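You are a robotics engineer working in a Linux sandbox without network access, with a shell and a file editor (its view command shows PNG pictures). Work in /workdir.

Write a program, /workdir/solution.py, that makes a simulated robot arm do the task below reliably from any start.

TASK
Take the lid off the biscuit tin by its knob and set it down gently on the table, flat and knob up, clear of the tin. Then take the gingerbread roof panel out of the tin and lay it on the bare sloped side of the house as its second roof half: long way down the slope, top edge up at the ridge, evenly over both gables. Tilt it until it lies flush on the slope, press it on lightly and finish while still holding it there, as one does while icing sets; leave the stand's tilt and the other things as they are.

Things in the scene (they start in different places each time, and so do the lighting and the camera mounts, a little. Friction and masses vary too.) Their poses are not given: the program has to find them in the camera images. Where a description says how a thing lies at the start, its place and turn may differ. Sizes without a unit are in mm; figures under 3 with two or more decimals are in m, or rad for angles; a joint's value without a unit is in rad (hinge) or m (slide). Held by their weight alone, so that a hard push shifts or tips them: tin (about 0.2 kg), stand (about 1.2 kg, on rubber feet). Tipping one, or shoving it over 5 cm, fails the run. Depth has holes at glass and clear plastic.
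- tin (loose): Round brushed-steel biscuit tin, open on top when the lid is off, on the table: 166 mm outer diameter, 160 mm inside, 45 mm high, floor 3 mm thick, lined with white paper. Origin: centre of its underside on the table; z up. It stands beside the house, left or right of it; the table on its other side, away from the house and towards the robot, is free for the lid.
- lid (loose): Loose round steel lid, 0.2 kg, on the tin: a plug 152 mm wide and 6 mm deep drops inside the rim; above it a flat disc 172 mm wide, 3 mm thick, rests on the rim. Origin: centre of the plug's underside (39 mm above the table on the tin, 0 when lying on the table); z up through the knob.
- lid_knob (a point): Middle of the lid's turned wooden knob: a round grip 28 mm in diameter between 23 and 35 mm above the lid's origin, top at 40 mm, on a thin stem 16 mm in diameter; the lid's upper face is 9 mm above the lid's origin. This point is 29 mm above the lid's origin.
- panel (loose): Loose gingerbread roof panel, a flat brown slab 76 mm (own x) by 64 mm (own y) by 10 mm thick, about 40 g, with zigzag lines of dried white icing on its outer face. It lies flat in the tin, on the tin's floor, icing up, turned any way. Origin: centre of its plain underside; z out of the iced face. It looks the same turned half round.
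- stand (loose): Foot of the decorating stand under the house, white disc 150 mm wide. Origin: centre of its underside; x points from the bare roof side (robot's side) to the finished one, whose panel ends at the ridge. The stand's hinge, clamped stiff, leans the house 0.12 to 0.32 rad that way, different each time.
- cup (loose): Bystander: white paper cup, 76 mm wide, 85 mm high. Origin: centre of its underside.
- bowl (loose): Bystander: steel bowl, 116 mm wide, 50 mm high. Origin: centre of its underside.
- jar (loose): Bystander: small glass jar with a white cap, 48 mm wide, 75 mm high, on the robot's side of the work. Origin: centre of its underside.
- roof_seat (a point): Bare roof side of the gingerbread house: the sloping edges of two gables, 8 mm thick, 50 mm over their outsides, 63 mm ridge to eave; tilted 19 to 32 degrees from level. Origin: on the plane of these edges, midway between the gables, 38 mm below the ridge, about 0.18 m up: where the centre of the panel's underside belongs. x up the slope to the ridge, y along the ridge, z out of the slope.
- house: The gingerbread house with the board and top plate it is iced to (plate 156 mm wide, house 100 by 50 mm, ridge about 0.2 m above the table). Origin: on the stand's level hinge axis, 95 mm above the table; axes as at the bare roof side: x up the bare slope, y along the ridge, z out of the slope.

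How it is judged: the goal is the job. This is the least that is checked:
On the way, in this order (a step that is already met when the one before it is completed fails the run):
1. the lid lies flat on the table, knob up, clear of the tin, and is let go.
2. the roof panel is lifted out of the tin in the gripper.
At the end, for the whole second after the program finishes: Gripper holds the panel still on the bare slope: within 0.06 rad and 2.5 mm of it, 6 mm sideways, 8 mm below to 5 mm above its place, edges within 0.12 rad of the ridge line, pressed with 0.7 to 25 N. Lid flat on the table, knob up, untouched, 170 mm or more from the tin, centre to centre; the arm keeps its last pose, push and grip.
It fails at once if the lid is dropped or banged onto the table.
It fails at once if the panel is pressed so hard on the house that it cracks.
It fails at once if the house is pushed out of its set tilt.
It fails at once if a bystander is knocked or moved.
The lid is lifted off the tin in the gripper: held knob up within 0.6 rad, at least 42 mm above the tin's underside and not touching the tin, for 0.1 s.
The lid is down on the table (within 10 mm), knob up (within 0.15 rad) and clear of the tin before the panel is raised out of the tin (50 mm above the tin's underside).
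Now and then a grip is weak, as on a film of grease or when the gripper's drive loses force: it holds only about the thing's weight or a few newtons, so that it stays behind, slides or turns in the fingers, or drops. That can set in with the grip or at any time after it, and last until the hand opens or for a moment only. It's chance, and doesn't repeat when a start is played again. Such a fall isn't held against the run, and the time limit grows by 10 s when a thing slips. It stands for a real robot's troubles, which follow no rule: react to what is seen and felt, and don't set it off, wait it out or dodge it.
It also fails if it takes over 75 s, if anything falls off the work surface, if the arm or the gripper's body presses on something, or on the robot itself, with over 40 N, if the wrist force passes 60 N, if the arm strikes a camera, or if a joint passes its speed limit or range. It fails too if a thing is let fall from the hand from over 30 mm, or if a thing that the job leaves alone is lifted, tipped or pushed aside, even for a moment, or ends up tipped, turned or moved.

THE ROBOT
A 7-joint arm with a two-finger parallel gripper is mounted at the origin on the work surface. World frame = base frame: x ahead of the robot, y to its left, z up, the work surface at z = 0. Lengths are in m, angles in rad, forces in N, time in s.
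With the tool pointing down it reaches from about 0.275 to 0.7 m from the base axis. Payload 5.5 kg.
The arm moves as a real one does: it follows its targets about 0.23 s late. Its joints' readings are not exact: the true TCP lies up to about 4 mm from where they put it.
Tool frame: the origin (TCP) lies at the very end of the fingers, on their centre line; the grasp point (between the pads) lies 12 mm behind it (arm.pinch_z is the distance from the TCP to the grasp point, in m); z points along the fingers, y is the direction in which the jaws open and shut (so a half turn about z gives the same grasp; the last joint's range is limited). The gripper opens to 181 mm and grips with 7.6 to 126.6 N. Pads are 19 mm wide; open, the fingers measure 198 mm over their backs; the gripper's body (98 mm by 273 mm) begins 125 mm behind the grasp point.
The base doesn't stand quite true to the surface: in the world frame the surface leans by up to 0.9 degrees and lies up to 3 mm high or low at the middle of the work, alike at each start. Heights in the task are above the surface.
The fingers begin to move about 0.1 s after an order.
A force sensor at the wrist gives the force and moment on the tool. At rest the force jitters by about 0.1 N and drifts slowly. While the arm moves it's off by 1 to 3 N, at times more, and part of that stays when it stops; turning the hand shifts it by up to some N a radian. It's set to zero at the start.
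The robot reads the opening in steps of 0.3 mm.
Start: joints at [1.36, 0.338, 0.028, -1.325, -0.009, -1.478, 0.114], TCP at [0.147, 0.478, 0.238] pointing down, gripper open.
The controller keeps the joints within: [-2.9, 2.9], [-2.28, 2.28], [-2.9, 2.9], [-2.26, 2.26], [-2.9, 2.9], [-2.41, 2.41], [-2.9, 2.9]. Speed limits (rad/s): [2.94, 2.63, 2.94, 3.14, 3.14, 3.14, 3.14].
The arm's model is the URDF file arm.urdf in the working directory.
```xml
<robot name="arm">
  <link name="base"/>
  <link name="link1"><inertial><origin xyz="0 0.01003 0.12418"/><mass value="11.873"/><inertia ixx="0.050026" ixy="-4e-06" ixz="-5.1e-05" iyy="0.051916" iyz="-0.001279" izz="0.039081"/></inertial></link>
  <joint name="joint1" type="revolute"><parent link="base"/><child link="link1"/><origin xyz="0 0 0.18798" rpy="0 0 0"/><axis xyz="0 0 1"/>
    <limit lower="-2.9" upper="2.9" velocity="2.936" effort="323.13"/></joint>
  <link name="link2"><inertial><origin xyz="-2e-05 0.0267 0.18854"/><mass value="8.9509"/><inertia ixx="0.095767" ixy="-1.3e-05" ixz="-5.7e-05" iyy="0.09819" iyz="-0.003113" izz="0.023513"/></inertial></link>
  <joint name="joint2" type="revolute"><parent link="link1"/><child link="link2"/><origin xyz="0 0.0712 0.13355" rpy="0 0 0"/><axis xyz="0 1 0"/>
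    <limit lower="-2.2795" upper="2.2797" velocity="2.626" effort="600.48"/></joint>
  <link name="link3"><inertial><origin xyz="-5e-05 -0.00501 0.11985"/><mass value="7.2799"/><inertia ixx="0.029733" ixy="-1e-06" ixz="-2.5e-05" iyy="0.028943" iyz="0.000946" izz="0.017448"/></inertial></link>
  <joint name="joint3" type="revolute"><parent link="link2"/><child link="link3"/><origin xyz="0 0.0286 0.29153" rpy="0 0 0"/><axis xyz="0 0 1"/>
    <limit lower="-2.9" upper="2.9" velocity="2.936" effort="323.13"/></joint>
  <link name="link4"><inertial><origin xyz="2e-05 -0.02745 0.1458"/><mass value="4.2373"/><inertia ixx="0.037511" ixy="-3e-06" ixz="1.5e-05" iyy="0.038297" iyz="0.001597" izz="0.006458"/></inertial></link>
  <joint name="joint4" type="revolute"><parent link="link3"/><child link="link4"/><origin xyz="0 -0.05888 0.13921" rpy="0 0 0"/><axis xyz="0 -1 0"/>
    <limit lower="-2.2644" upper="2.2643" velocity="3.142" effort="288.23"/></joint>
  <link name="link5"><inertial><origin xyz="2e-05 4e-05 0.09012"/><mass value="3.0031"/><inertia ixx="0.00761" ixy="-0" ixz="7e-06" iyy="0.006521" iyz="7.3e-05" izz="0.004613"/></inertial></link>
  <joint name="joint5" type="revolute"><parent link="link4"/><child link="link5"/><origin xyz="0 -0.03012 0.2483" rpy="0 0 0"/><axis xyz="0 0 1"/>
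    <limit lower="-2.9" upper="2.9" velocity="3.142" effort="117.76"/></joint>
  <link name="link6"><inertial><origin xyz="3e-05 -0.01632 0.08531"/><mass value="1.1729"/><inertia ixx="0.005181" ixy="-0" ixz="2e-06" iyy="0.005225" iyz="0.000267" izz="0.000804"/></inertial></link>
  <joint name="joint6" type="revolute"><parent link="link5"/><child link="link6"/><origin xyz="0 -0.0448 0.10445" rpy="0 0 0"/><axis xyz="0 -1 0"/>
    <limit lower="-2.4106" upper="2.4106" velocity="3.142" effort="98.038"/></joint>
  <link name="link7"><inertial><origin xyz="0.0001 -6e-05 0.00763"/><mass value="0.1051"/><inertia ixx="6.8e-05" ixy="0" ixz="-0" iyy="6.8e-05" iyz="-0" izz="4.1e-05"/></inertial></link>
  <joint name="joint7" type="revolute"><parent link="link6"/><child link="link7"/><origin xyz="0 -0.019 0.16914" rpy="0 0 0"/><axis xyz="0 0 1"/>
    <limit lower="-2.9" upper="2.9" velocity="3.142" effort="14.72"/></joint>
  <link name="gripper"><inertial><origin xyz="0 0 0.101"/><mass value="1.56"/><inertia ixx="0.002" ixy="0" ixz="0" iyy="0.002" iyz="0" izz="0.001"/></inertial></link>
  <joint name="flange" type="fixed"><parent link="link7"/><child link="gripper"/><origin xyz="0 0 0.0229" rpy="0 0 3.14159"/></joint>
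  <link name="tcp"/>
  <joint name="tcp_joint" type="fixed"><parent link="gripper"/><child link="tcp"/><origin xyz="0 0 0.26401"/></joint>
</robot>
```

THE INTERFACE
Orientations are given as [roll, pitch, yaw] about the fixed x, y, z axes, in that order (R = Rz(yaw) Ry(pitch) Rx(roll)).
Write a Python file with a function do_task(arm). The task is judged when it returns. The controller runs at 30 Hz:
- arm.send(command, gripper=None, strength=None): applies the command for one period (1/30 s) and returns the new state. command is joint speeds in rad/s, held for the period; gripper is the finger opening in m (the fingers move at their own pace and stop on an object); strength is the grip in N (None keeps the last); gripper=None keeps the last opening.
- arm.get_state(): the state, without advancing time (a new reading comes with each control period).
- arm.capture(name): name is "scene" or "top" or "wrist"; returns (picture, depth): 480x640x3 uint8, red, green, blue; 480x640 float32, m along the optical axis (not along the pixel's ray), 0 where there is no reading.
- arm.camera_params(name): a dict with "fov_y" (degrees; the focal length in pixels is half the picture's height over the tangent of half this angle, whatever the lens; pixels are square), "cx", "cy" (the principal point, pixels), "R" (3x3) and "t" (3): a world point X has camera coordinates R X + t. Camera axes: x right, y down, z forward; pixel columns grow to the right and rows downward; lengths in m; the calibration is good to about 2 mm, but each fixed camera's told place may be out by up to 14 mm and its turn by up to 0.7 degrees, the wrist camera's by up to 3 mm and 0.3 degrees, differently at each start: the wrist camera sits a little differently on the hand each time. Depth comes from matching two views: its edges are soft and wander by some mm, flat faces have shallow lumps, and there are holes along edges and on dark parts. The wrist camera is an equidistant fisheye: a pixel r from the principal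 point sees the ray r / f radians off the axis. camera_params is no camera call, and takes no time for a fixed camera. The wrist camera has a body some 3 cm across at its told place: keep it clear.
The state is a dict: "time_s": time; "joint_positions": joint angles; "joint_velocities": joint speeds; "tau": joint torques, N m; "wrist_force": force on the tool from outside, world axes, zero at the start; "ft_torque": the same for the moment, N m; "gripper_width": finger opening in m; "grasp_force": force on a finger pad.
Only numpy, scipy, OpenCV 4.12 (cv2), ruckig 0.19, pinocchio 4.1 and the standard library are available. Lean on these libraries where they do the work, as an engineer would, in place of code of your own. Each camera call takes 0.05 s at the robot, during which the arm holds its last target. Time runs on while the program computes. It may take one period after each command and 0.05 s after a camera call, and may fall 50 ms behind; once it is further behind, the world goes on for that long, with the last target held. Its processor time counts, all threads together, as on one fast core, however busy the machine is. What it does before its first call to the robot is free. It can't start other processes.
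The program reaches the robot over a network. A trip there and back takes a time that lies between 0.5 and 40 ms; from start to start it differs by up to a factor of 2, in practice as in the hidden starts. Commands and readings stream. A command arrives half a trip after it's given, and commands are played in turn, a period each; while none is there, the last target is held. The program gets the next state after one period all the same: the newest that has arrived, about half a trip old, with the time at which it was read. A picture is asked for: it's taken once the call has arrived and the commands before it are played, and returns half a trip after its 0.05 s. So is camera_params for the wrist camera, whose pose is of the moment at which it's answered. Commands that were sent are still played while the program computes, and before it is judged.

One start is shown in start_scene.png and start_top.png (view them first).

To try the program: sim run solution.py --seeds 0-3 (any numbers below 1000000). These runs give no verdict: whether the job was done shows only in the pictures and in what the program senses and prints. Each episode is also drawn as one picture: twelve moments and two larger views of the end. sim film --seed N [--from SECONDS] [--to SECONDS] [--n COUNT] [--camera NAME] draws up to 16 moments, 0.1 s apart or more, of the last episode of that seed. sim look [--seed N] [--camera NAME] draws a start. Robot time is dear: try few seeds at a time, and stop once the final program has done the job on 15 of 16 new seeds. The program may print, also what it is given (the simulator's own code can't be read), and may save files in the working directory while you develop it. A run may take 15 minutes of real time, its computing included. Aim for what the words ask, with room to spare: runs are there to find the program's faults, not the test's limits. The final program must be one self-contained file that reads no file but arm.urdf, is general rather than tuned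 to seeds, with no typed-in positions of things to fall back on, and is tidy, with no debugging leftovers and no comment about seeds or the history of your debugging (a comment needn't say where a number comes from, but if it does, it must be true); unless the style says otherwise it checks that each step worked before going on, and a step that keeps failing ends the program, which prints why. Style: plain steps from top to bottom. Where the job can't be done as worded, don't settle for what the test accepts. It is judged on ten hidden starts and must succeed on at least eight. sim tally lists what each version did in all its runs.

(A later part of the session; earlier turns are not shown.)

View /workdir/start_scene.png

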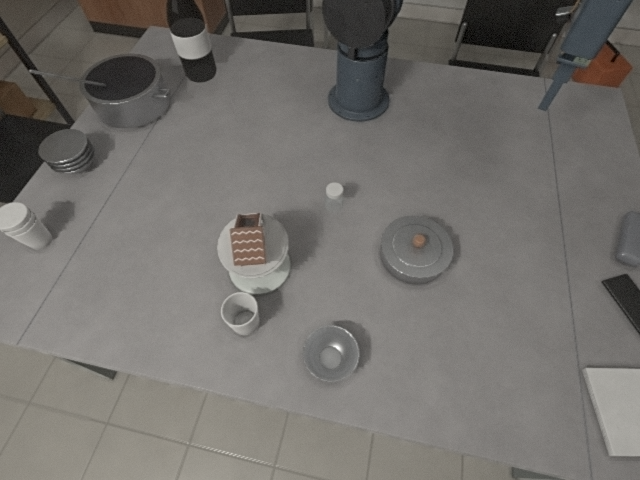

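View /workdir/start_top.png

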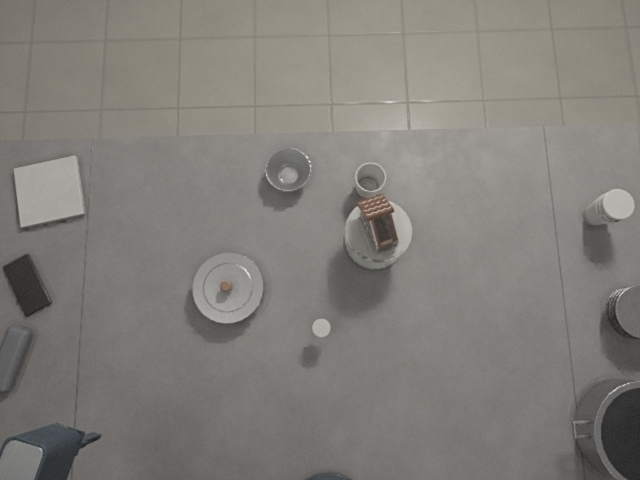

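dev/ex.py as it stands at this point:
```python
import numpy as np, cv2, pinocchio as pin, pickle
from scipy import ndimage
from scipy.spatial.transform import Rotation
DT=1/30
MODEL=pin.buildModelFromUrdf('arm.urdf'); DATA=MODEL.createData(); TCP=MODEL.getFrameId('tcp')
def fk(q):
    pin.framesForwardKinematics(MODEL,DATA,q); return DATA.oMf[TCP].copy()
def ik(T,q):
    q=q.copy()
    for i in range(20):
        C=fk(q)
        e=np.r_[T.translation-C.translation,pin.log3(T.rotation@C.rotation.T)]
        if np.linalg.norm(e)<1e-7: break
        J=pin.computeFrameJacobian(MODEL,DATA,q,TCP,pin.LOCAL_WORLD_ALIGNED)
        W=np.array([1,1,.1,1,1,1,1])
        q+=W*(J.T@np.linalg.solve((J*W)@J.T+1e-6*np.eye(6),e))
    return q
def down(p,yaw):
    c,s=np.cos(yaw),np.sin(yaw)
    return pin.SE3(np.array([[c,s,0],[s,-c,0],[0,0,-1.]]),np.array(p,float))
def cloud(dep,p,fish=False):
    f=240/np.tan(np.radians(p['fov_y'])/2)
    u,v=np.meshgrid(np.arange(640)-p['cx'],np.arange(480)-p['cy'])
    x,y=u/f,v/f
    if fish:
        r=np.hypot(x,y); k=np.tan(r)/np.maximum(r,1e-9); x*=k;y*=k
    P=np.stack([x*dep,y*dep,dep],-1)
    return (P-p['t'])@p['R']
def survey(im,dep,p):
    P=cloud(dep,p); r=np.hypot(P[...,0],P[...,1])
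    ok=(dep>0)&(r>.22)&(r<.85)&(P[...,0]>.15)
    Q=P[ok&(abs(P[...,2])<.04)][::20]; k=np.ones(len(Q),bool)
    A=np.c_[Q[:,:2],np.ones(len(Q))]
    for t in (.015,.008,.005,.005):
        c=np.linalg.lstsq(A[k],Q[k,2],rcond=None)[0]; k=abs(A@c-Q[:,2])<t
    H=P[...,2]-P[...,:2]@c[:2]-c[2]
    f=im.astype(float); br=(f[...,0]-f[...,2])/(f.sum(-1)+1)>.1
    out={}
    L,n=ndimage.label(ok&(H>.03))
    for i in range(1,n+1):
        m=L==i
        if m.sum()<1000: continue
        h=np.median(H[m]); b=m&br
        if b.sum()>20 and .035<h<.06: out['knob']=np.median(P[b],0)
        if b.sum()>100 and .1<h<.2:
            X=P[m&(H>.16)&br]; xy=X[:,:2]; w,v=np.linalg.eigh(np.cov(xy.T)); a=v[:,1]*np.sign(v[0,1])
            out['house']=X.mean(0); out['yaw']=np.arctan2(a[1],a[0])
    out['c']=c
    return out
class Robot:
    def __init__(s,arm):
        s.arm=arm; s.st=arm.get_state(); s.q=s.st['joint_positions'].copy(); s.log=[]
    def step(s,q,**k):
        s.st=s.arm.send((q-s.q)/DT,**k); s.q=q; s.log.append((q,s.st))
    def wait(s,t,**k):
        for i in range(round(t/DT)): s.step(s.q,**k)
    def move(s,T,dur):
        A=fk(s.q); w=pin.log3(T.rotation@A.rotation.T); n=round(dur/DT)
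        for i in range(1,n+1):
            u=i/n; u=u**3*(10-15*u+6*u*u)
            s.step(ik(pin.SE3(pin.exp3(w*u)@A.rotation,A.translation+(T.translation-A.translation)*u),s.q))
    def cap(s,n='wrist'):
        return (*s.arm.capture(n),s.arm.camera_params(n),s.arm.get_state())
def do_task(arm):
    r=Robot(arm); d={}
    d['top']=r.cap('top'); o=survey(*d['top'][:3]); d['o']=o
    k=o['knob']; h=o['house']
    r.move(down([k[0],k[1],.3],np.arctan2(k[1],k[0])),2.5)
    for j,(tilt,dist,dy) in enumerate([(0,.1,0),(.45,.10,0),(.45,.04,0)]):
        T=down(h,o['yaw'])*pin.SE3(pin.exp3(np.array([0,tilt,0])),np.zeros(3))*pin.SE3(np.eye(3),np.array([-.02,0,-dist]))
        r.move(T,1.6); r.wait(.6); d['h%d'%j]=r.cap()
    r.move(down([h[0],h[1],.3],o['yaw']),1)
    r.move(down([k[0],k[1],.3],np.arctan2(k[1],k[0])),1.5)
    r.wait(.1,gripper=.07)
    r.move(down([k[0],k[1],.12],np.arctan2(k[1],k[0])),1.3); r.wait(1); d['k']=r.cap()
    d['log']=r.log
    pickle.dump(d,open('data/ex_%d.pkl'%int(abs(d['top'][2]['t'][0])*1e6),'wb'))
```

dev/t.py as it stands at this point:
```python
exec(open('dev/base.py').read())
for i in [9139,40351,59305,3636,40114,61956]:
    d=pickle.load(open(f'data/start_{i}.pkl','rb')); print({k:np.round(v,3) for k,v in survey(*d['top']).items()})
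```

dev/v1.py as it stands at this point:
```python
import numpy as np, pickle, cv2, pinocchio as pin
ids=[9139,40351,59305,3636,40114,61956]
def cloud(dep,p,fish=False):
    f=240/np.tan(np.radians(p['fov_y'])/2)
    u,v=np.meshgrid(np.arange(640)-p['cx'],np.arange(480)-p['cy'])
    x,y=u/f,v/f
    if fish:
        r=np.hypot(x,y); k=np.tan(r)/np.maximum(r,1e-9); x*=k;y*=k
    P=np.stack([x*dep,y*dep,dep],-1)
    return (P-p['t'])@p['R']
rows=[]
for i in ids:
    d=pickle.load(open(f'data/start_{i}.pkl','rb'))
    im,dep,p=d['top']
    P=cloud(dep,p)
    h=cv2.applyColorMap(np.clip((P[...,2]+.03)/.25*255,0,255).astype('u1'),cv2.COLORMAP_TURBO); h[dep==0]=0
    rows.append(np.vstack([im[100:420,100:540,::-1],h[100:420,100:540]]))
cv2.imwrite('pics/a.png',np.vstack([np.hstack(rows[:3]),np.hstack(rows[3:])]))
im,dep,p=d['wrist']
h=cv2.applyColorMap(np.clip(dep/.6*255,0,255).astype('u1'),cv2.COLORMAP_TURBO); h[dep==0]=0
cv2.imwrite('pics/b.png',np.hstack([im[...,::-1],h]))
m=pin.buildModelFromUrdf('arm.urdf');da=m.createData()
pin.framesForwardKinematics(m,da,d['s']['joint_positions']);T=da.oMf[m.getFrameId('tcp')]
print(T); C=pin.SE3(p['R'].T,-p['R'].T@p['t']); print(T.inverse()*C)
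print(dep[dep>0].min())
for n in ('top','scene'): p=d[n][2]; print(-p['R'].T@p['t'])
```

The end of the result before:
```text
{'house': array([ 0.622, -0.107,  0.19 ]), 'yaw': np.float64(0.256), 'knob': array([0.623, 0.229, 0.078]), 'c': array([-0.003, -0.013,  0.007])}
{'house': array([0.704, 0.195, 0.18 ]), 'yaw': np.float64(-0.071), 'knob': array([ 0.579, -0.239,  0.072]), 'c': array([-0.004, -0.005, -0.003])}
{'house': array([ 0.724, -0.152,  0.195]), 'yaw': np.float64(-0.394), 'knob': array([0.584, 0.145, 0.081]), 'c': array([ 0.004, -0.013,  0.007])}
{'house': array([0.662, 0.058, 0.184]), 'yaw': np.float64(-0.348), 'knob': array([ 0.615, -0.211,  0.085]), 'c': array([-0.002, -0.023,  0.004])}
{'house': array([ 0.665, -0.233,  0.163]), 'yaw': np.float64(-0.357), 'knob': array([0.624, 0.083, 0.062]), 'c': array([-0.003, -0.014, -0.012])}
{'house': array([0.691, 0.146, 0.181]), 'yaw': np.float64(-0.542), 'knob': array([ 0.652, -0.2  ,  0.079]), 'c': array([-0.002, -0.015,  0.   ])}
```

```bash
cd /workdir; cat dev/base.py > dev/ex.py; cat >> dev/ex.py <<'E'
def tl(p,yaw,tilt,off=(0,0,0)): return down(p,yaw)*pin.SE3(pin.exp3(np.array([0,tilt,0])),np.zeros(3))*pin.SE3(np.eye(3),np.array(off,float))
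def do_task(arm):
    r=Robot(arm); d={}
    d['top']=r.cap('top'); o=survey(*d['top'][:3]); d['o']=o
    k=o['knob']; h=o['house']; ky=np.arctan2(k[1],k[0])
    for j,(tilt,dist,dy) in enumerate([(.45,.10,0),(.45,.04,0),(.8,.06,0)]):
        r.move(tl(h,o['yaw'],tilt,(-.02,0,-dist)),3 if j==0 else 1.3); r.wait(.6); d['h%d'%j]=r.cap()
    r.move(tl(h,o['yaw'],.45,(-.02,0,-.08)),1.2)
    r.move(tl([k[0]-.05,k[1],.25],ky,.3),1.5)
    r.wait(.1,gripper=.07)
    r.move(down([k[0],k[1],.11],ky),1.5); r.wait(1); d['k']=r.cap()
    d['log']=r.log
    pickle.dump(d,open('data/ex_%d.pkl'%int(abs(d['top'][2]['t'][0])*1e6),'wb'))
E
sim run dev/ex.py --seeds 0-2; ls data pics
cat > dev/v2.py <<'E'
exec(open('dev/base.py').read())
rows=[]
for i in [9139,40351,59305]:
    d=pickle.load(open(f'data/ex_{i}.pkl','rb'))
    rows.append(np.hstack([d[n][0][:350,130:530,::-1] for n in ('h0','h1','h2','k')]))
cv2.imwrite('pics/a.png',np.vstack(rows))
E
python3 dev/v2.py
```

View /workdir/pics/a.png

```text
seed 0: ran (14.32 s, 0.06 s of it while the program computed)
  peaks (forces smoothed over 0.04 s; joint_speed as a share of its limit): {'wrist_N': 1.4, 'joint_speed': 0.41}
seed 1: ran (14.32 s, 0.06 s of it while the program computed)
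  peaks (forces smoothed over 0.04 s; joint_speed as a share of its limit): {'wrist_N': 2.1, 'joint_speed': 0.6}
seed 2: ran (14.27 s)
  peaks (forces smoothed over 0.04 s; joint_speed as a share of its limit): {'wrist_N': 1.67, 'joint_speed': 0.68}
seed 0 drawn, picture: /workdir/pics/film_9_0.png
seed 1 drawn, picture: /workdir/pics/film_9_1.png
seed 2 drawn, picture: /workdir/pics/film_9_2.png
3 run
data:
ex_40351.pkl
ex_59305.pkl
ex_9139.pkl
start_3636.pkl
start_40114.pkl
start_40351.pkl
start_59305.pkl
start_61956.pkl
start_9139.pkl

pics:
a.png
b.png
film_9_0.png
film_9_1.png
film_9_2.png
```

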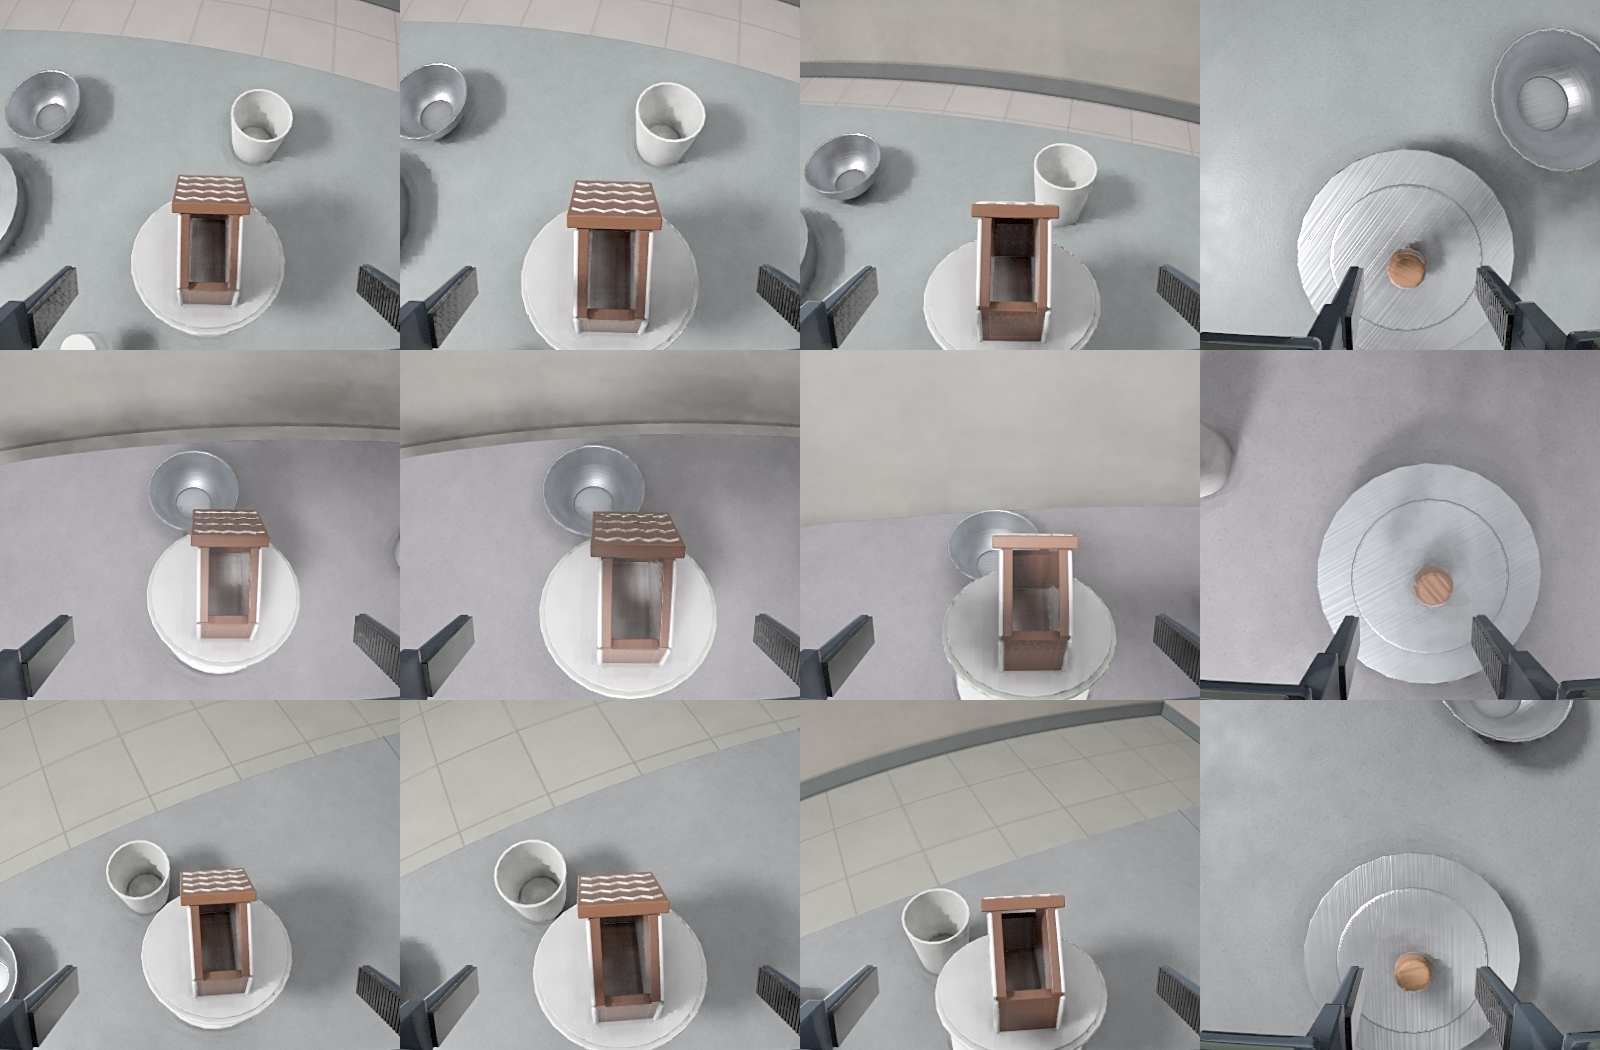

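```bash
cd /workdir; python3 -c "import matplotlib; print('mpl')"; cat > dev/v3.py <<'E'
exec(open('dev/base.py').read())
np.set_printoptions(precision=4,suppress=True)
def plane(Q,tols):
    k=np.ones(len(Q),bool)
    for t in tols:
        c=Q[k].mean(0); n=np.linalg.eigh(np.cov(Q[k].T))[1][:,0]; n*=np.sign(n[2]); k=abs((Q-c)@n)<t
    return c,n,k
rows=[]
for i in [9139,40351,59305]:
    d=pickle.load(open(f'data/ex_{i}.pkl','rb'))
    for v in ('h0','h1','h2'):
        im,dep,p,st=d[v]; P=cloud(dep,p,True); h=d['o']['house']
        f=im.astype(float); br=(f[...,0]-f[...,2])/(f.sum(-1)+1)>.07
        near=(dep>0)&(np.linalg.norm(P[...,:2]-h[:2],axis=-1)<.1)&(P[...,2]>.07)&(P[...,2]<.23)
        hull=ndimage.binary_dilation(ndimage.binary_fill_holes(br),iterations=12)
        Q=P[near&~hull&(P[...,2]<.15)]
        c,n,k=plane(Q,(.01,.005,.003,.002,.002))
        on=near&(abs((P-c)@n)<.002)
        y=np.cross([0,0,1],n); y/=np.linalg.norm(y); x=np.cross(y,n); R=np.c_[x,y,n]
        L=(P-c)@R
        cc,rr=cv2.minEnclosingCircle(L[on][:,:2].astype('f4')*1000); c=c+R@np.r_[cc,0]/1000
        L=(P-c)@R
        print(i,v,c,n,'tilt %.4f yaw %.4f r %.1f sd %.2f'%(np.arccos(n[2]),np.arctan2(n[1],n[0]),rr,1000*((Q[k]-c)@n).std()))
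        T=P[(dep>0)&(abs(P[...,2])<.015)][::10]; tc,tn,_=plane(T,(.005,.003,.003)); print('   table',tn,(tc@tn-tn[0]*.6)/tn[2])
        if v=='h1':
            X=L[near]; C=im[near][:,::-1]; ims=[]
            for a,b,o in ((0,1,250),(0,2,490),(1,2,490)):
                I=np.zeros((500,500,3),'u1'); I[o%50::50]=60; I[:,::50]=60
                u=(X[:,a]*(4000 if 0 else 4000)+250).astype(int); w=(o-X[:,b]*4000).astype(int); g=(u>=0)&(u<500)&(w>=0)&(w<500)
                I[:]=0; I[o%40::40]=50; I[:,10::40]=50
                for du in (0,-1):
                  for dv in (0,-1): I[w[g]+dv,u[g]+du]=C[g]
                ims.append(I)
            ims.append(cv2.resize(im[160:340,250:430,::-1],(500,500),interpolation=cv2.INTER_CUBIC))
            rows.append(np.hstack(ims))
    q=np.array([l[0] for l in d['log']]); qm=np.array([l[1]['joint_positions'] for l in d['log']]); print((q-qm)[[-30,-25,-20,-15,-10,-1]])
cv2.imwrite('pics/a.png',np.vstack(rows))
E
python3 dev/v3.py
```

View /workdir/pics/a.png

View /workdir/pics/film_9_0.png

```text
9139 h0 [ 0.6098 -0.1008  0.1222] [0.2167 0.0517 0.9749] tilt 0.2246 yaw 0.2341 r 85.2 sd 0.81
   table [-0.005   0.0105  0.9999] 0.004842660256429057
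9139 h1 [ 0.5995 -0.1092  0.1246] [0.2199 0.0541 0.974 ] tilt 0.2284 yaw 0.2413 r 75.4 sd 0.78
   table [-0.0046  0.0106  0.9999] 0.004512871795334975
9139 h2 [ 0.5989 -0.1136  0.1247] [0.2198 0.0607 0.9737] tilt 0.2301 yaw 0.2695 r 75.9 sd 0.74
   table [-0.0045  0.0152  0.9999] 0.004008537764218438
[[-0.0047  0.0142  0.0013  0.022   0.0032 -0.0145 -0.0025]
 [-0.0017  0.0048  0.0005  0.0058  0.0014 -0.0039 -0.001 ]
 [-0.0007  0.0037  0.0003  0.0013  0.0007 -0.001  -0.0004]
 [-0.0003  0.0018  0.0001  0.0001  0.0004 -0.0002 -0.0002]
 [-0.0001  0.0008  0.0001 -0.0003  0.0002 -0.0001 -0.0001]
 [-0.      0.0006  0.0001 -0.0005  0.0001 -0.     -0.    ]]
40351 h0 [0.7023 0.1761 0.1173] [ 0.1943 -0.0056  0.9809] tilt 0.1956 yaw -0.0291 r 82.4 sd 0.79
   table [-0.0012  0.0083  1.    ] 0.0007767071419919309
40351 h1 [0.6975 0.1825 0.1183] [ 0.196  -0.0043  0.9806] tilt 0.1973 yaw -0.0219 r 74.6 sd 0.77
   table [-0.0013  0.0087  1.    ] 0.0008602732011149281
40351 h2 [0.693  0.1796 0.1187] [ 0.1937 -0.0013  0.9811] tilt 0.1949 yaw -0.0068 r 76.6 sd 0.79
   table [-0.0001  0.0106  0.9999] 0.0009275570389895815
[[-0.0013  0.014   0.0059  0.0184  0.001  -0.0117  0.003 ]
 [-0.0005  0.0053  0.002   0.0048  0.0003 -0.0032  0.0018]
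 [-0.0002  0.0037  0.0011  0.001   0.0002 -0.0008  0.0009]
 [-0.0001  0.0017  0.0005  0.      0.0001 -0.0002  0.0004]
 [-0.      0.0009  0.0002 -0.0003  0.0001 -0.      0.0002]
 [ 0.      0.0006  0.0001 -0.0005  0.0001 -0.      0.0001]]
59305 h0 [ 0.7231 -0.1542  0.1186] [ 0.2303 -0.0772  0.9701] tilt 0.2454 yaw -0.3233 r 87.4 sd 0.81
   table [-0.005   0.012   0.9999] 0.0008172546328158288
59305 h1 [ 0.7244 -0.1487  0.1187] [ 0.2317 -0.0779  0.9697] tilt 0.2469 yaw -0.3244 r 88.2 sd 0.78
   table [-0.0049  0.0123  0.9999] 0.0008111785371295457
59305 h2 [ 0.7065 -0.1507  0.1226] [ 0.2337 -0.0771  0.9693] tilt 0.2486 yaw -0.3186 r 75.7 sd 0.78
   table [-0.0035  0.012   0.9999] 0.0008553698827524564
[[-0.0042  0.0148  0.001   0.0187  0.0011 -0.0103 -0.0017]
 [-0.0014  0.0056  0.0005  0.005   0.0004 -0.0028 -0.0004]
 [-0.0006  0.0037  0.0002  0.0012  0.0002 -0.0007 -0.0001]
 [-0.0002  0.0018  0.0001  0.0001  0.0001 -0.0002 -0.    ]
 [-0.0001  0.0009  0.0001 -0.0003  0.0001 -0.      0.    ]
 [-0.      0.0006  0.0001 -0.0005  0.0001 -0.      0.    ]]
Traceback (most recent call last):
  File "<string>", line 1, in <module>
    import matplotlib; print('mpl')
    ^^^^^^^^^^^^^^^^^
ModuleNotFoundError: No module named 'matplotlib'
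```

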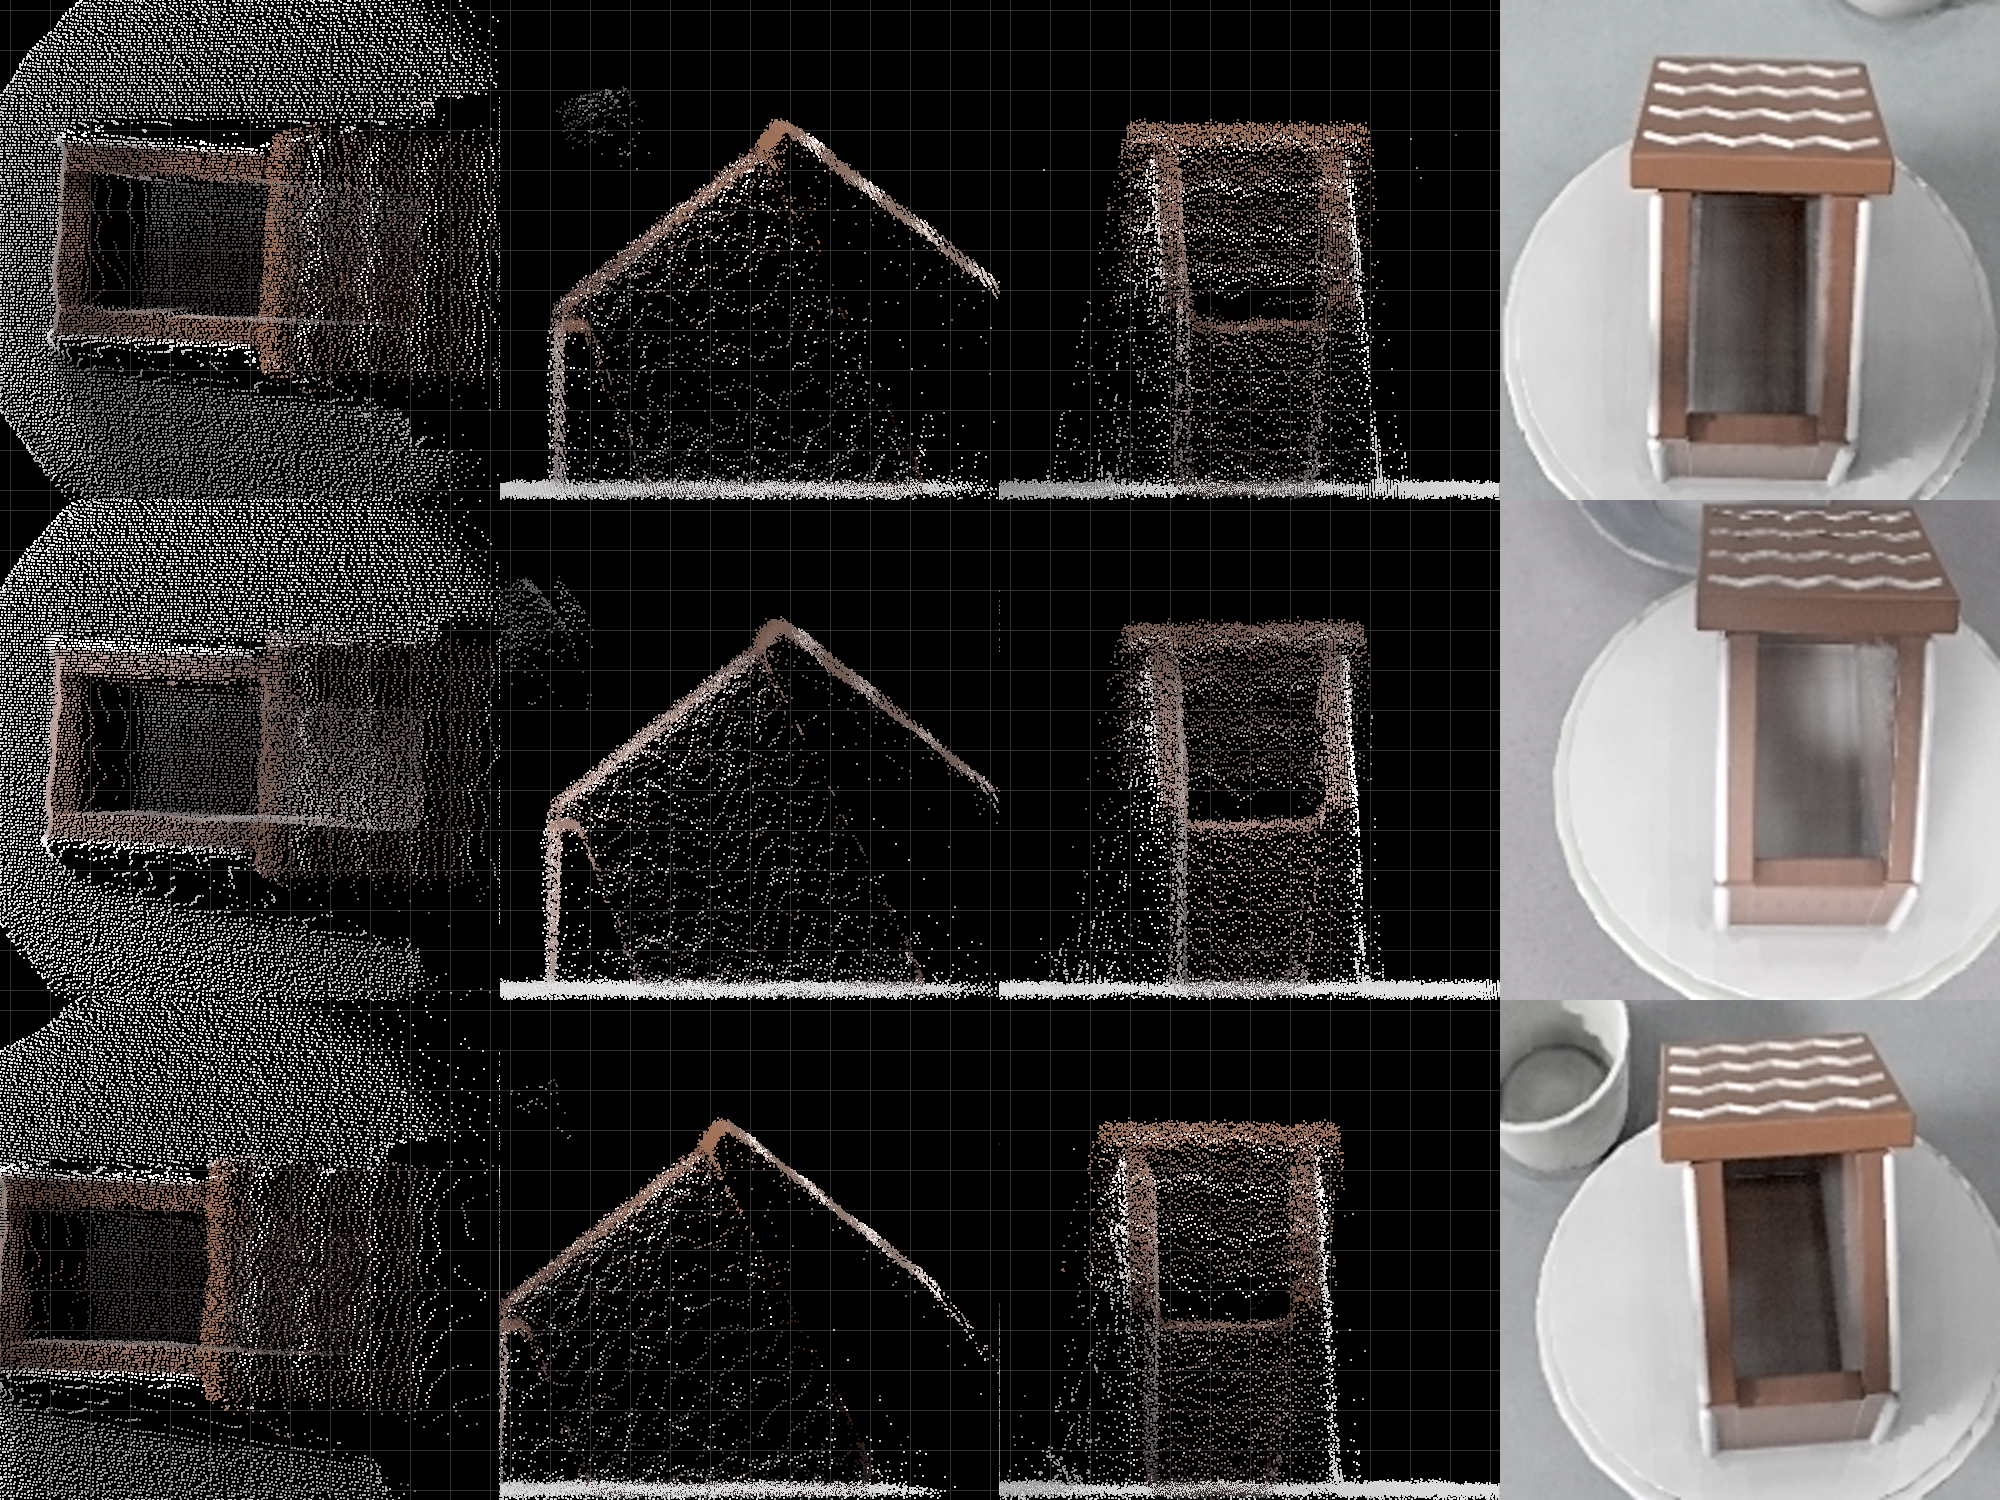

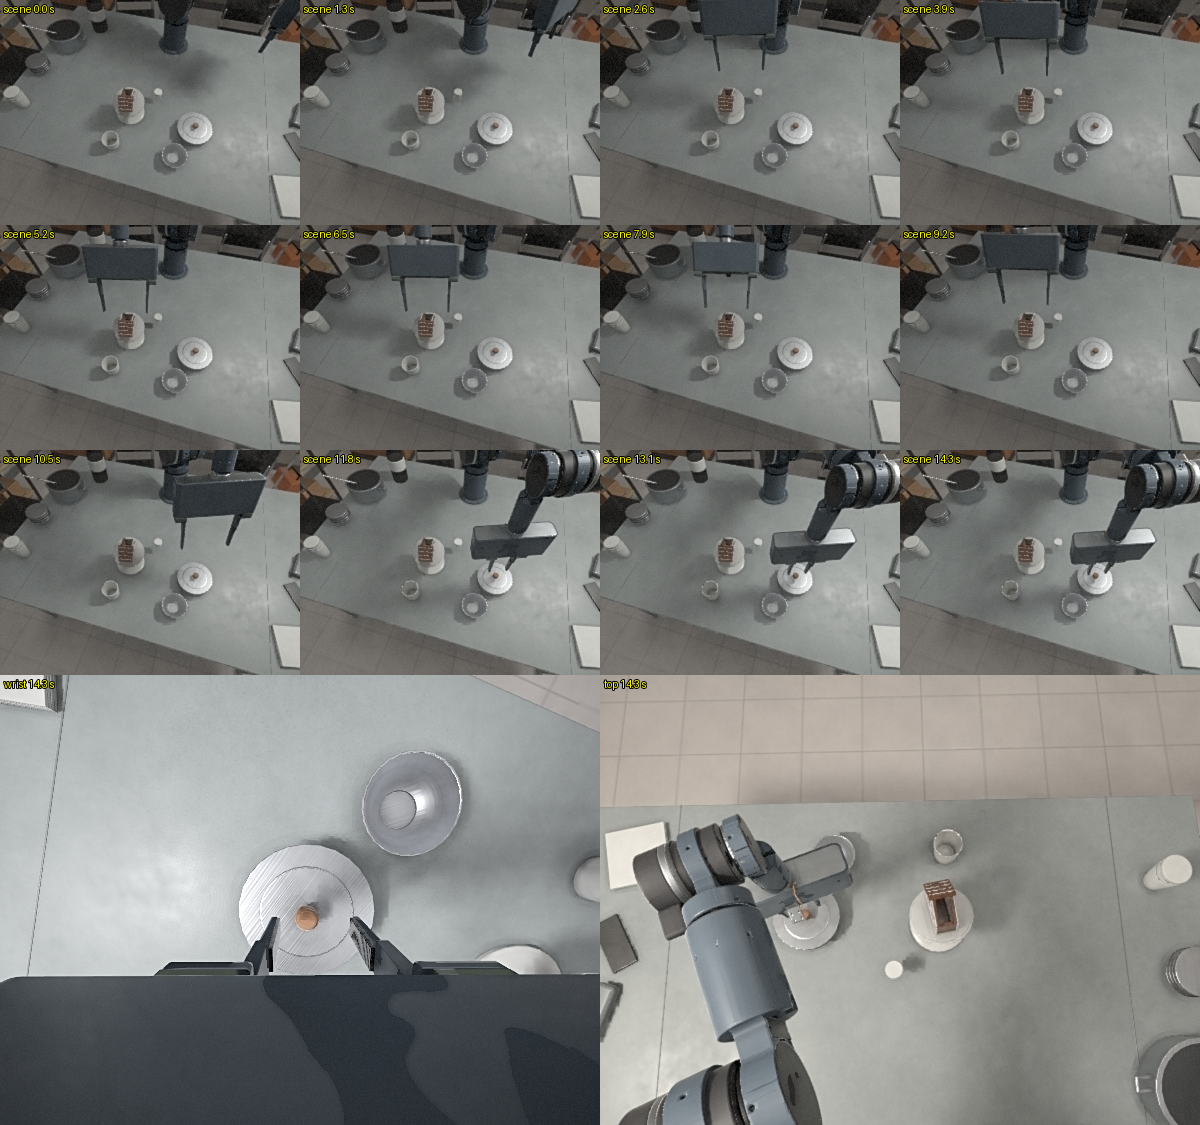

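```bash
cd /workdir; cat > dev/v4.py <<'E'
exec(open('dev/base.py').read())
np.set_printoptions(precision=2,suppress=True,linewidth=160)
d=pickle.load(open('data/ex_40351.pkl','rb'))
for q,s in d['log'][::4][25:]:
    print('%.2f'%s['time_s'],fk(q).translation*1000,fk(s['joint_positions']).translation*1000,s['wrist_force'],s['ft_torque'],'%.4f'%s['gripper_width'])
for i in [9139,40351,59305]:
    d=pickle.load(open(f'data/ex_{i}.pkl','rb'))
    im,dep,p,st=d['k']; P=cloud(dep,p,True); T=fk(st['joint_positions'])
    print(T.inverse()*pin.SE3(p['R'].T,-p['R'].T@p['t']))
rows=[]
for i in [9139,40351,59305]:
    d=pickle.load(open(f'data/ex_{i}.pkl','rb')); r=[]
    for v in ('top','h1','k'):
        f=d[v][0].astype(float); b=(f[...,0]-f[...,1])/(f[...,0]+f[...,1]+10)
        r.append(cv2.applyColorMap(np.clip((b+.05)/.3*255,0,255).astype('u1'),cv2.COLORMAP_TURBO)[50:400,100:560])
    rows.append(np.hstack(r))
cv2.imwrite('pics/a.png',np.vstack(rows))
E
python3 dev/v4.py
```

View /workdir/pics/a.png

```text
3.48 [641.61 197.82 260.83] [641.55 198.25 261.64] [-0.38  0.13 -0.07] [ 0.03  0.71 -0.01] 0.1808
3.61 [641.61 197.82 260.83] [641.73 198.08 261.55] [-0.54  0.33 -0.19] [ 0.04  0.72 -0.01] 0.1808
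3.80 [641.61 197.82 260.83] [641.83 197.95 261.47] [-0.39  0.28 -0.16] [ 0.05  0.72 -0.01] 0.1808
3.93 [642.06 197.79 259.9 ] [641.89 197.92 261.45] [-0.74  0.33 -0.26] [ 0.03  0.72 -0.  ] 0.1808
4.07 [643.8  197.69 256.28] [642.45 198.09 261.27] [-0.48  0.52  0.04] [ 0.02  0.72 -0.01] 0.1808
4.20 [647.08 197.49 249.5 ] [644.55 198.64 260.21] [-0.8  -0.13  0.04] [ 0.03  0.73 -0.02] 0.1808
4.33 [651.54 197.22 240.24] [648.79 199.58 257.4 ] [-0.54  0.17  1.35] [0.06 0.66 0.01] 0.1808
4.47 [656.51 196.92 229.94] [651.44 198.69 248.31] [-0.51  0.25 -0.06] [ 0.03  0.73 -0.02] 0.1808
4.60 [661.17 196.64 220.27] [654.74 197.61 237.27] [ 0.11 -0.23  0.45] [ 0.02  0.72 -0.02] 0.1808
4.73 [664.78 196.43 212.77] [658.96 197.03 227.07] [-0.12  0.14  0.41] [ 0.03  0.72 -0.03] 0.1808
4.87 [666.92 196.3  208.35] [662.7  196.61 218.36] [-0.08  0.21 -0.29] [ 0.04  0.71 -0.01] 0.1808
5.00 [667.63 196.26 206.87] [665.46 196.36 212.27] [-0.73 -0.36  0.03] [ 0.04  0.72 -0.01] 0.1808
5.13 [667.66 196.25 206.81] [667.02 196.32 209.17] [-0.09  0.27 -0.03] [ 0.04  0.72 -0.01] 0.1808
5.27 [667.66 196.25 206.81] [667.7  196.41 208.26] [-0.46  0.4  -0.07] [ 0.04  0.71 -0.01] 0.1808
5.40 [667.66 196.25 206.81] [667.95 196.47 208.03] [-0.51  0.06  0.01] [ 0.04  0.72 -0.02] 0.1808
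5.53 [667.66 196.25 206.81] [667.99 196.45 207.77] [-0.36  0.17  0.3 ] [ 0.04  0.72 -0.01] 0.1808
5.67 [667.66 196.25 206.81] [667.99 196.4  207.57] [-0.68  0.09  0.11] [ 0.04  0.72 -0.02] 0.1808
5.85 [667.46 196.27 206.81] [668.   196.36 207.47] [-0.58  0.25  0.14] [ 0.03  0.71 -0.01] 0.1808
5.98 [666.33 196.33 206.82] [668.32 195.74 206.58] [-1.24  0.33  0.38] [0.09 0.7  0.01] 0.1808
6.12 [663.93 196.48 206.83] [668.18 192.53 203.07] [ 0.11  0.15 -0.46] [ 0.02  0.7  -0.04] 0.1808
6.25 [660.44 196.69 206.85] [666.94 192.19 203.43] [-0.18  0.71  0.53] [ 0.06  0.75 -0.01] 0.1808
6.38 [656.38 196.93 206.88] [665.23 191.33 204.9 ] [-0.6   0.35 -0.31] [ 0.06  0.82 -0.02] 0.1808
6.52 [652.4  197.17 206.9 ] [662.97 189.38 206.47] [-0.45 -0.25 -0.09] [ 0.07  0.93 -0.02] 0.1808
6.65 [649.15 197.37 206.92] [660.39 187.75 208.35] [-0.53 -0.41 -0.08] [ 0.08  1.01 -0.03] 0.1808
6.78 [647.06 197.49 206.94] [656.79 187.88 209.01] [-1.29  0.31 -0.5 ] [ 0.08  1.1  -0.03] 0.1808
6.92 [646.22 197.54 206.94] [652.28 189.75 207.63] [-1.54  0.47 -0.68] [ 0.1   1.19 -0.03] 0.1808
7.05 [646.13 197.55 206.94] [648.62 191.99 205.75] [-0.37  0.02 -0.81] [ 0.08  1.22 -0.02] 0.1808
7.18 [646.13 197.55 206.94] [646.9  193.63 204.81] [-1.1   0.08 -0.73] [ 0.07  1.21 -0.03] 0.1808
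7.32 [646.13 197.55 206.94] [646.66 195.25 205.52] [-0.75 -0.34 -0.09] [ 0.09  1.19 -0.01] 0.1808
7.45 [646.13 197.55 206.94] [646.63 196.75 206.77] [-0.39  0.06  0.05] [ 0.07  1.19 -0.01] 0.1808
7.58 [646.13 197.55 206.94] [646.52 197.39 207.31] [-0.74 -0.03 -0.12] [ 0.07  1.19 -0.01] 0.1808
7.78 [646.15 197.55 207.13] [646.44 197.67 207.45] [-0.53  0.04 -0.14] [ 0.07  1.2  -0.03] 0.1808
7.91 [646.35 197.53 208.87] [646.02 197.54 207.1 ] [-0.18  0.56  0.71] [0.1  1.11 0.04] 0.1808
8.04 [646.84 197.5  213.06] [642.42 193.93 203.06] [-1.9   1.14 -1.75] [0.15 1.35 0.06] 0.1808
8.18 [647.57 197.46 219.38] [645.11 188.42 208.02] [-0.68 -0.77 -0.52] [ 0.01  1.16 -0.09] 0.1808
8.31 [648.43 197.41 226.75] [648.25 188.42 216.8 ] [-1.56  1.13 -0.43] [0.12 1.16 0.01] 0.1808
8.44 [649.24 197.36 233.76] [651.72 186.82 228.68] [-0.74  0.06 -0.14] [ 0.09  0.99 -0.02] 0.1808
8.57 [649.86 197.32 239.11] [652.94 186.63 235.88] [ 0.1   0.16 -0.3 ] [ 0.08  0.91 -0.02] 0.1808
8.71 [650.2  197.3  242.05] [652.75 188.74 240.2 ] [-0.22 -0.23 -0.19] [ 0.06  0.82 -0.  ] 0.1808
8.84 [650.29 197.3  242.82] [652.21 191.25 243.08] [ 0.02 -0.46  0.39] [ 0.07  0.74 -0.01] 0.1808
8.97 [649.97 196.13 242.84] [651.25 193.01 244.35] [-0.67 -0.34 -0.27] [ 0.04  0.72 -0.03] 0.1808
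9.11 [646.74 184.48 243.04] [650.04 194.86 244.25] [-0.19  0.31 -0.04] [0.11 0.71 0.02] 0.1808
9.24 [638.49 154.68 243.53] [648.73 190.03 242.52] [-0.46  1.4  -0.96] [0.14 0.81 0.05] 0.1808
9.38 [624.95 105.79 244.33] [645.28 171.42 242.95] [-0.58  0.91 -0.32] [0.22 0.64 0.06] 0.1808
9.51 [607.25  41.86 245.38] [634.26 134.96 243.77] [-0.84  1.42 -0.74] [0.18 0.67 0.05] 0.1808
9.64 [587.4  -29.78 246.56] [620.98  83.04 245.85] [-0.98  0.88 -0.69] [0.21 0.63 0.05] 0.1808
9.78 [ 567.87 -100.29  247.72] [604.56  16.65 247.89] [-0.45 -0.34  1.42] [ 0.13  0.61 -0.01] 0.1808
9.91 [ 551.05 -161.05  248.72] [585.81 -53.45 249.  ] [ 0.33 -0.17  0.44] [ 0.08  0.45 -0.02] 0.1808
10.04 [ 538.77 -205.38  249.45] [ 563.38 -118.36  246.55] [ 0.57 -1.06 -0.31] [ 0.05  0.64 -0.05] 0.1808
10.18 [ 531.86 -230.32  249.86] [ 549.12 -171.3   250.64] [-0.71 -0.36  1.49] [ 0.01  0.51 -0.07] 0.1808
10.31 [ 529.64 -238.34  249.99] [ 538.05 -207.52  250.69] [ 0.73 -2.46  0.27] [ 0.01  0.51 -0.06] 0.1808
10.44 [ 529.54 -238.7   250.  ] [ 531.92 -226.58  250.3 ] [-1.   -0.97  0.77] [ 0.07  0.5  -0.03] 0.1808
10.57 [ 529.68 -238.7   249.63] [ 530.48 -233.91  250.78] [-0.67 -0.12 -0.31] [ 0.13  0.46 -0.02] 0.1673
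10.71 [ 531.01 -238.7   245.88] [ 530.38 -236.02  250.53] [-0.56  0.09  0.21] [ 0.16  0.45 -0.01] 0.1394
10.84 [ 534.43 -238.7   236.32] [ 531.17 -236.97  248.66] [-1.16  0.62  0.63] [ 0.17  0.46 -0.01] 0.1105
10.97 [ 540.04 -238.7   220.62] [ 533.32 -238.07  242.45] [-0.52  0.15  1.21] [ 0.16  0.43 -0.02] 0.0814
11.11 [ 547.37 -238.7   200.09] [ 537.   -239.57  230.25] [-1.26  0.1   0.99] [ 0.15  0.4  -0.01] 0.0706
11.24 [ 555.59 -238.7   177.08] [ 542.11 -241.34  213.15] [-0.74  1.33  0.8 ] [0.13 0.33 0.  ] 0.0700
11.38 [ 563.67 -238.7   154.44] [ 548.93 -242.64  192.56] [-0.32  0.44  0.92] [ 0.08  0.27 -0.01] 0.0700
11.51 [ 570.64 -238.7   134.93] [ 557.04 -242.44  170.03] [-0.02 -0.72 -0.99] [ 0.08  0.16 -0.  ] 0.0700
11.64 [ 575.72 -238.7   120.7 ] [ 564.35 -242.44  148.51] [-0.55 -0.75 -0.1 ] [ 0.04  0.09 -0.  ] 0.0700
11.78 [ 578.58 -238.7   112.69] [ 570.2  -242.4   130.57] [-0.02  0.19 -0.41] [ 0.01  0.01 -0.  ] 0.0700
11.91 [ 579.5  -238.7   110.11] [ 574.14 -242.25  118.07] [-0.52  0.27  0.28] [-0.03 -0.02 -0.  ] 0.0700
12.04 [ 579.54 -238.7   110.  ] [ 577.06 -240.8   112.35] [ 0.31  0.09 -0.44] [-0.02 -0.05 -0.01] 0.0700
12.18 [ 579.54 -238.7   110.  ] [ 579.   -239.69  111.91] [-0.57  0.22  0.1 ] [-0.   -0.02 -0.  ] 0.0700
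12.31 [ 579.54 -238.7   110.  ] [ 579.77 -239.42  112.16] [-0.41  0.23  0.17] [-0.01 -0.02 -0.  ] 0.0700
12.44 [ 579.54 -238.7   110.  ] [ 579.87 -239.16  111.51] [-0.37 -0.03  0.28] [-0.01 -0.02 -0.  ] 0.0700
12.57 [ 579.54 -238.7   110.  ] [ 579.83 -238.99  110.88] [-0.47  0.25  0.44] [-0.01 -0.03 -0.01] 0.0700
12.71 [ 579.54 -238.7   110.  ] [ 579.84 -238.95  110.65] [-0.47  0.14  0.56] [-0.02 -0.02  0.  ] 0.0700
12.84 [ 579.54 -238.7   110.  ] [ 579.88 -238.93  110.6 ] [-0.47  0.33  0.19] [-0.01 -0.02 -0.  ] 0.0700
12.97 [ 579.54 -238.7   110.  ] [ 579.88 -238.91  110.55] [-0.44  0.12  0.2 ] [-0.01 -0.02 -0.  ] 0.0700
  R =
-0.000505439    -0.974954    -0.222404
    0.999999 -0.000246892  -0.00119031
  0.00110559    -0.222405     0.974954
  p =  0.0811211 -0.0154439  -0.243947

  R =
-0.000514809    -0.974953    -0.222409
    0.999999 -0.000257607  -0.00118544
  0.00109846     -0.22241     0.974953
  p =  0.0811197 -0.0154396  -0.243951

  R =
-0.000503266    -0.974954    -0.222404
    0.999999 -0.000246167  -0.00118372
  0.00109933    -0.222405     0.974954
  p =   0.081118 -0.0154461  -0.243953
```

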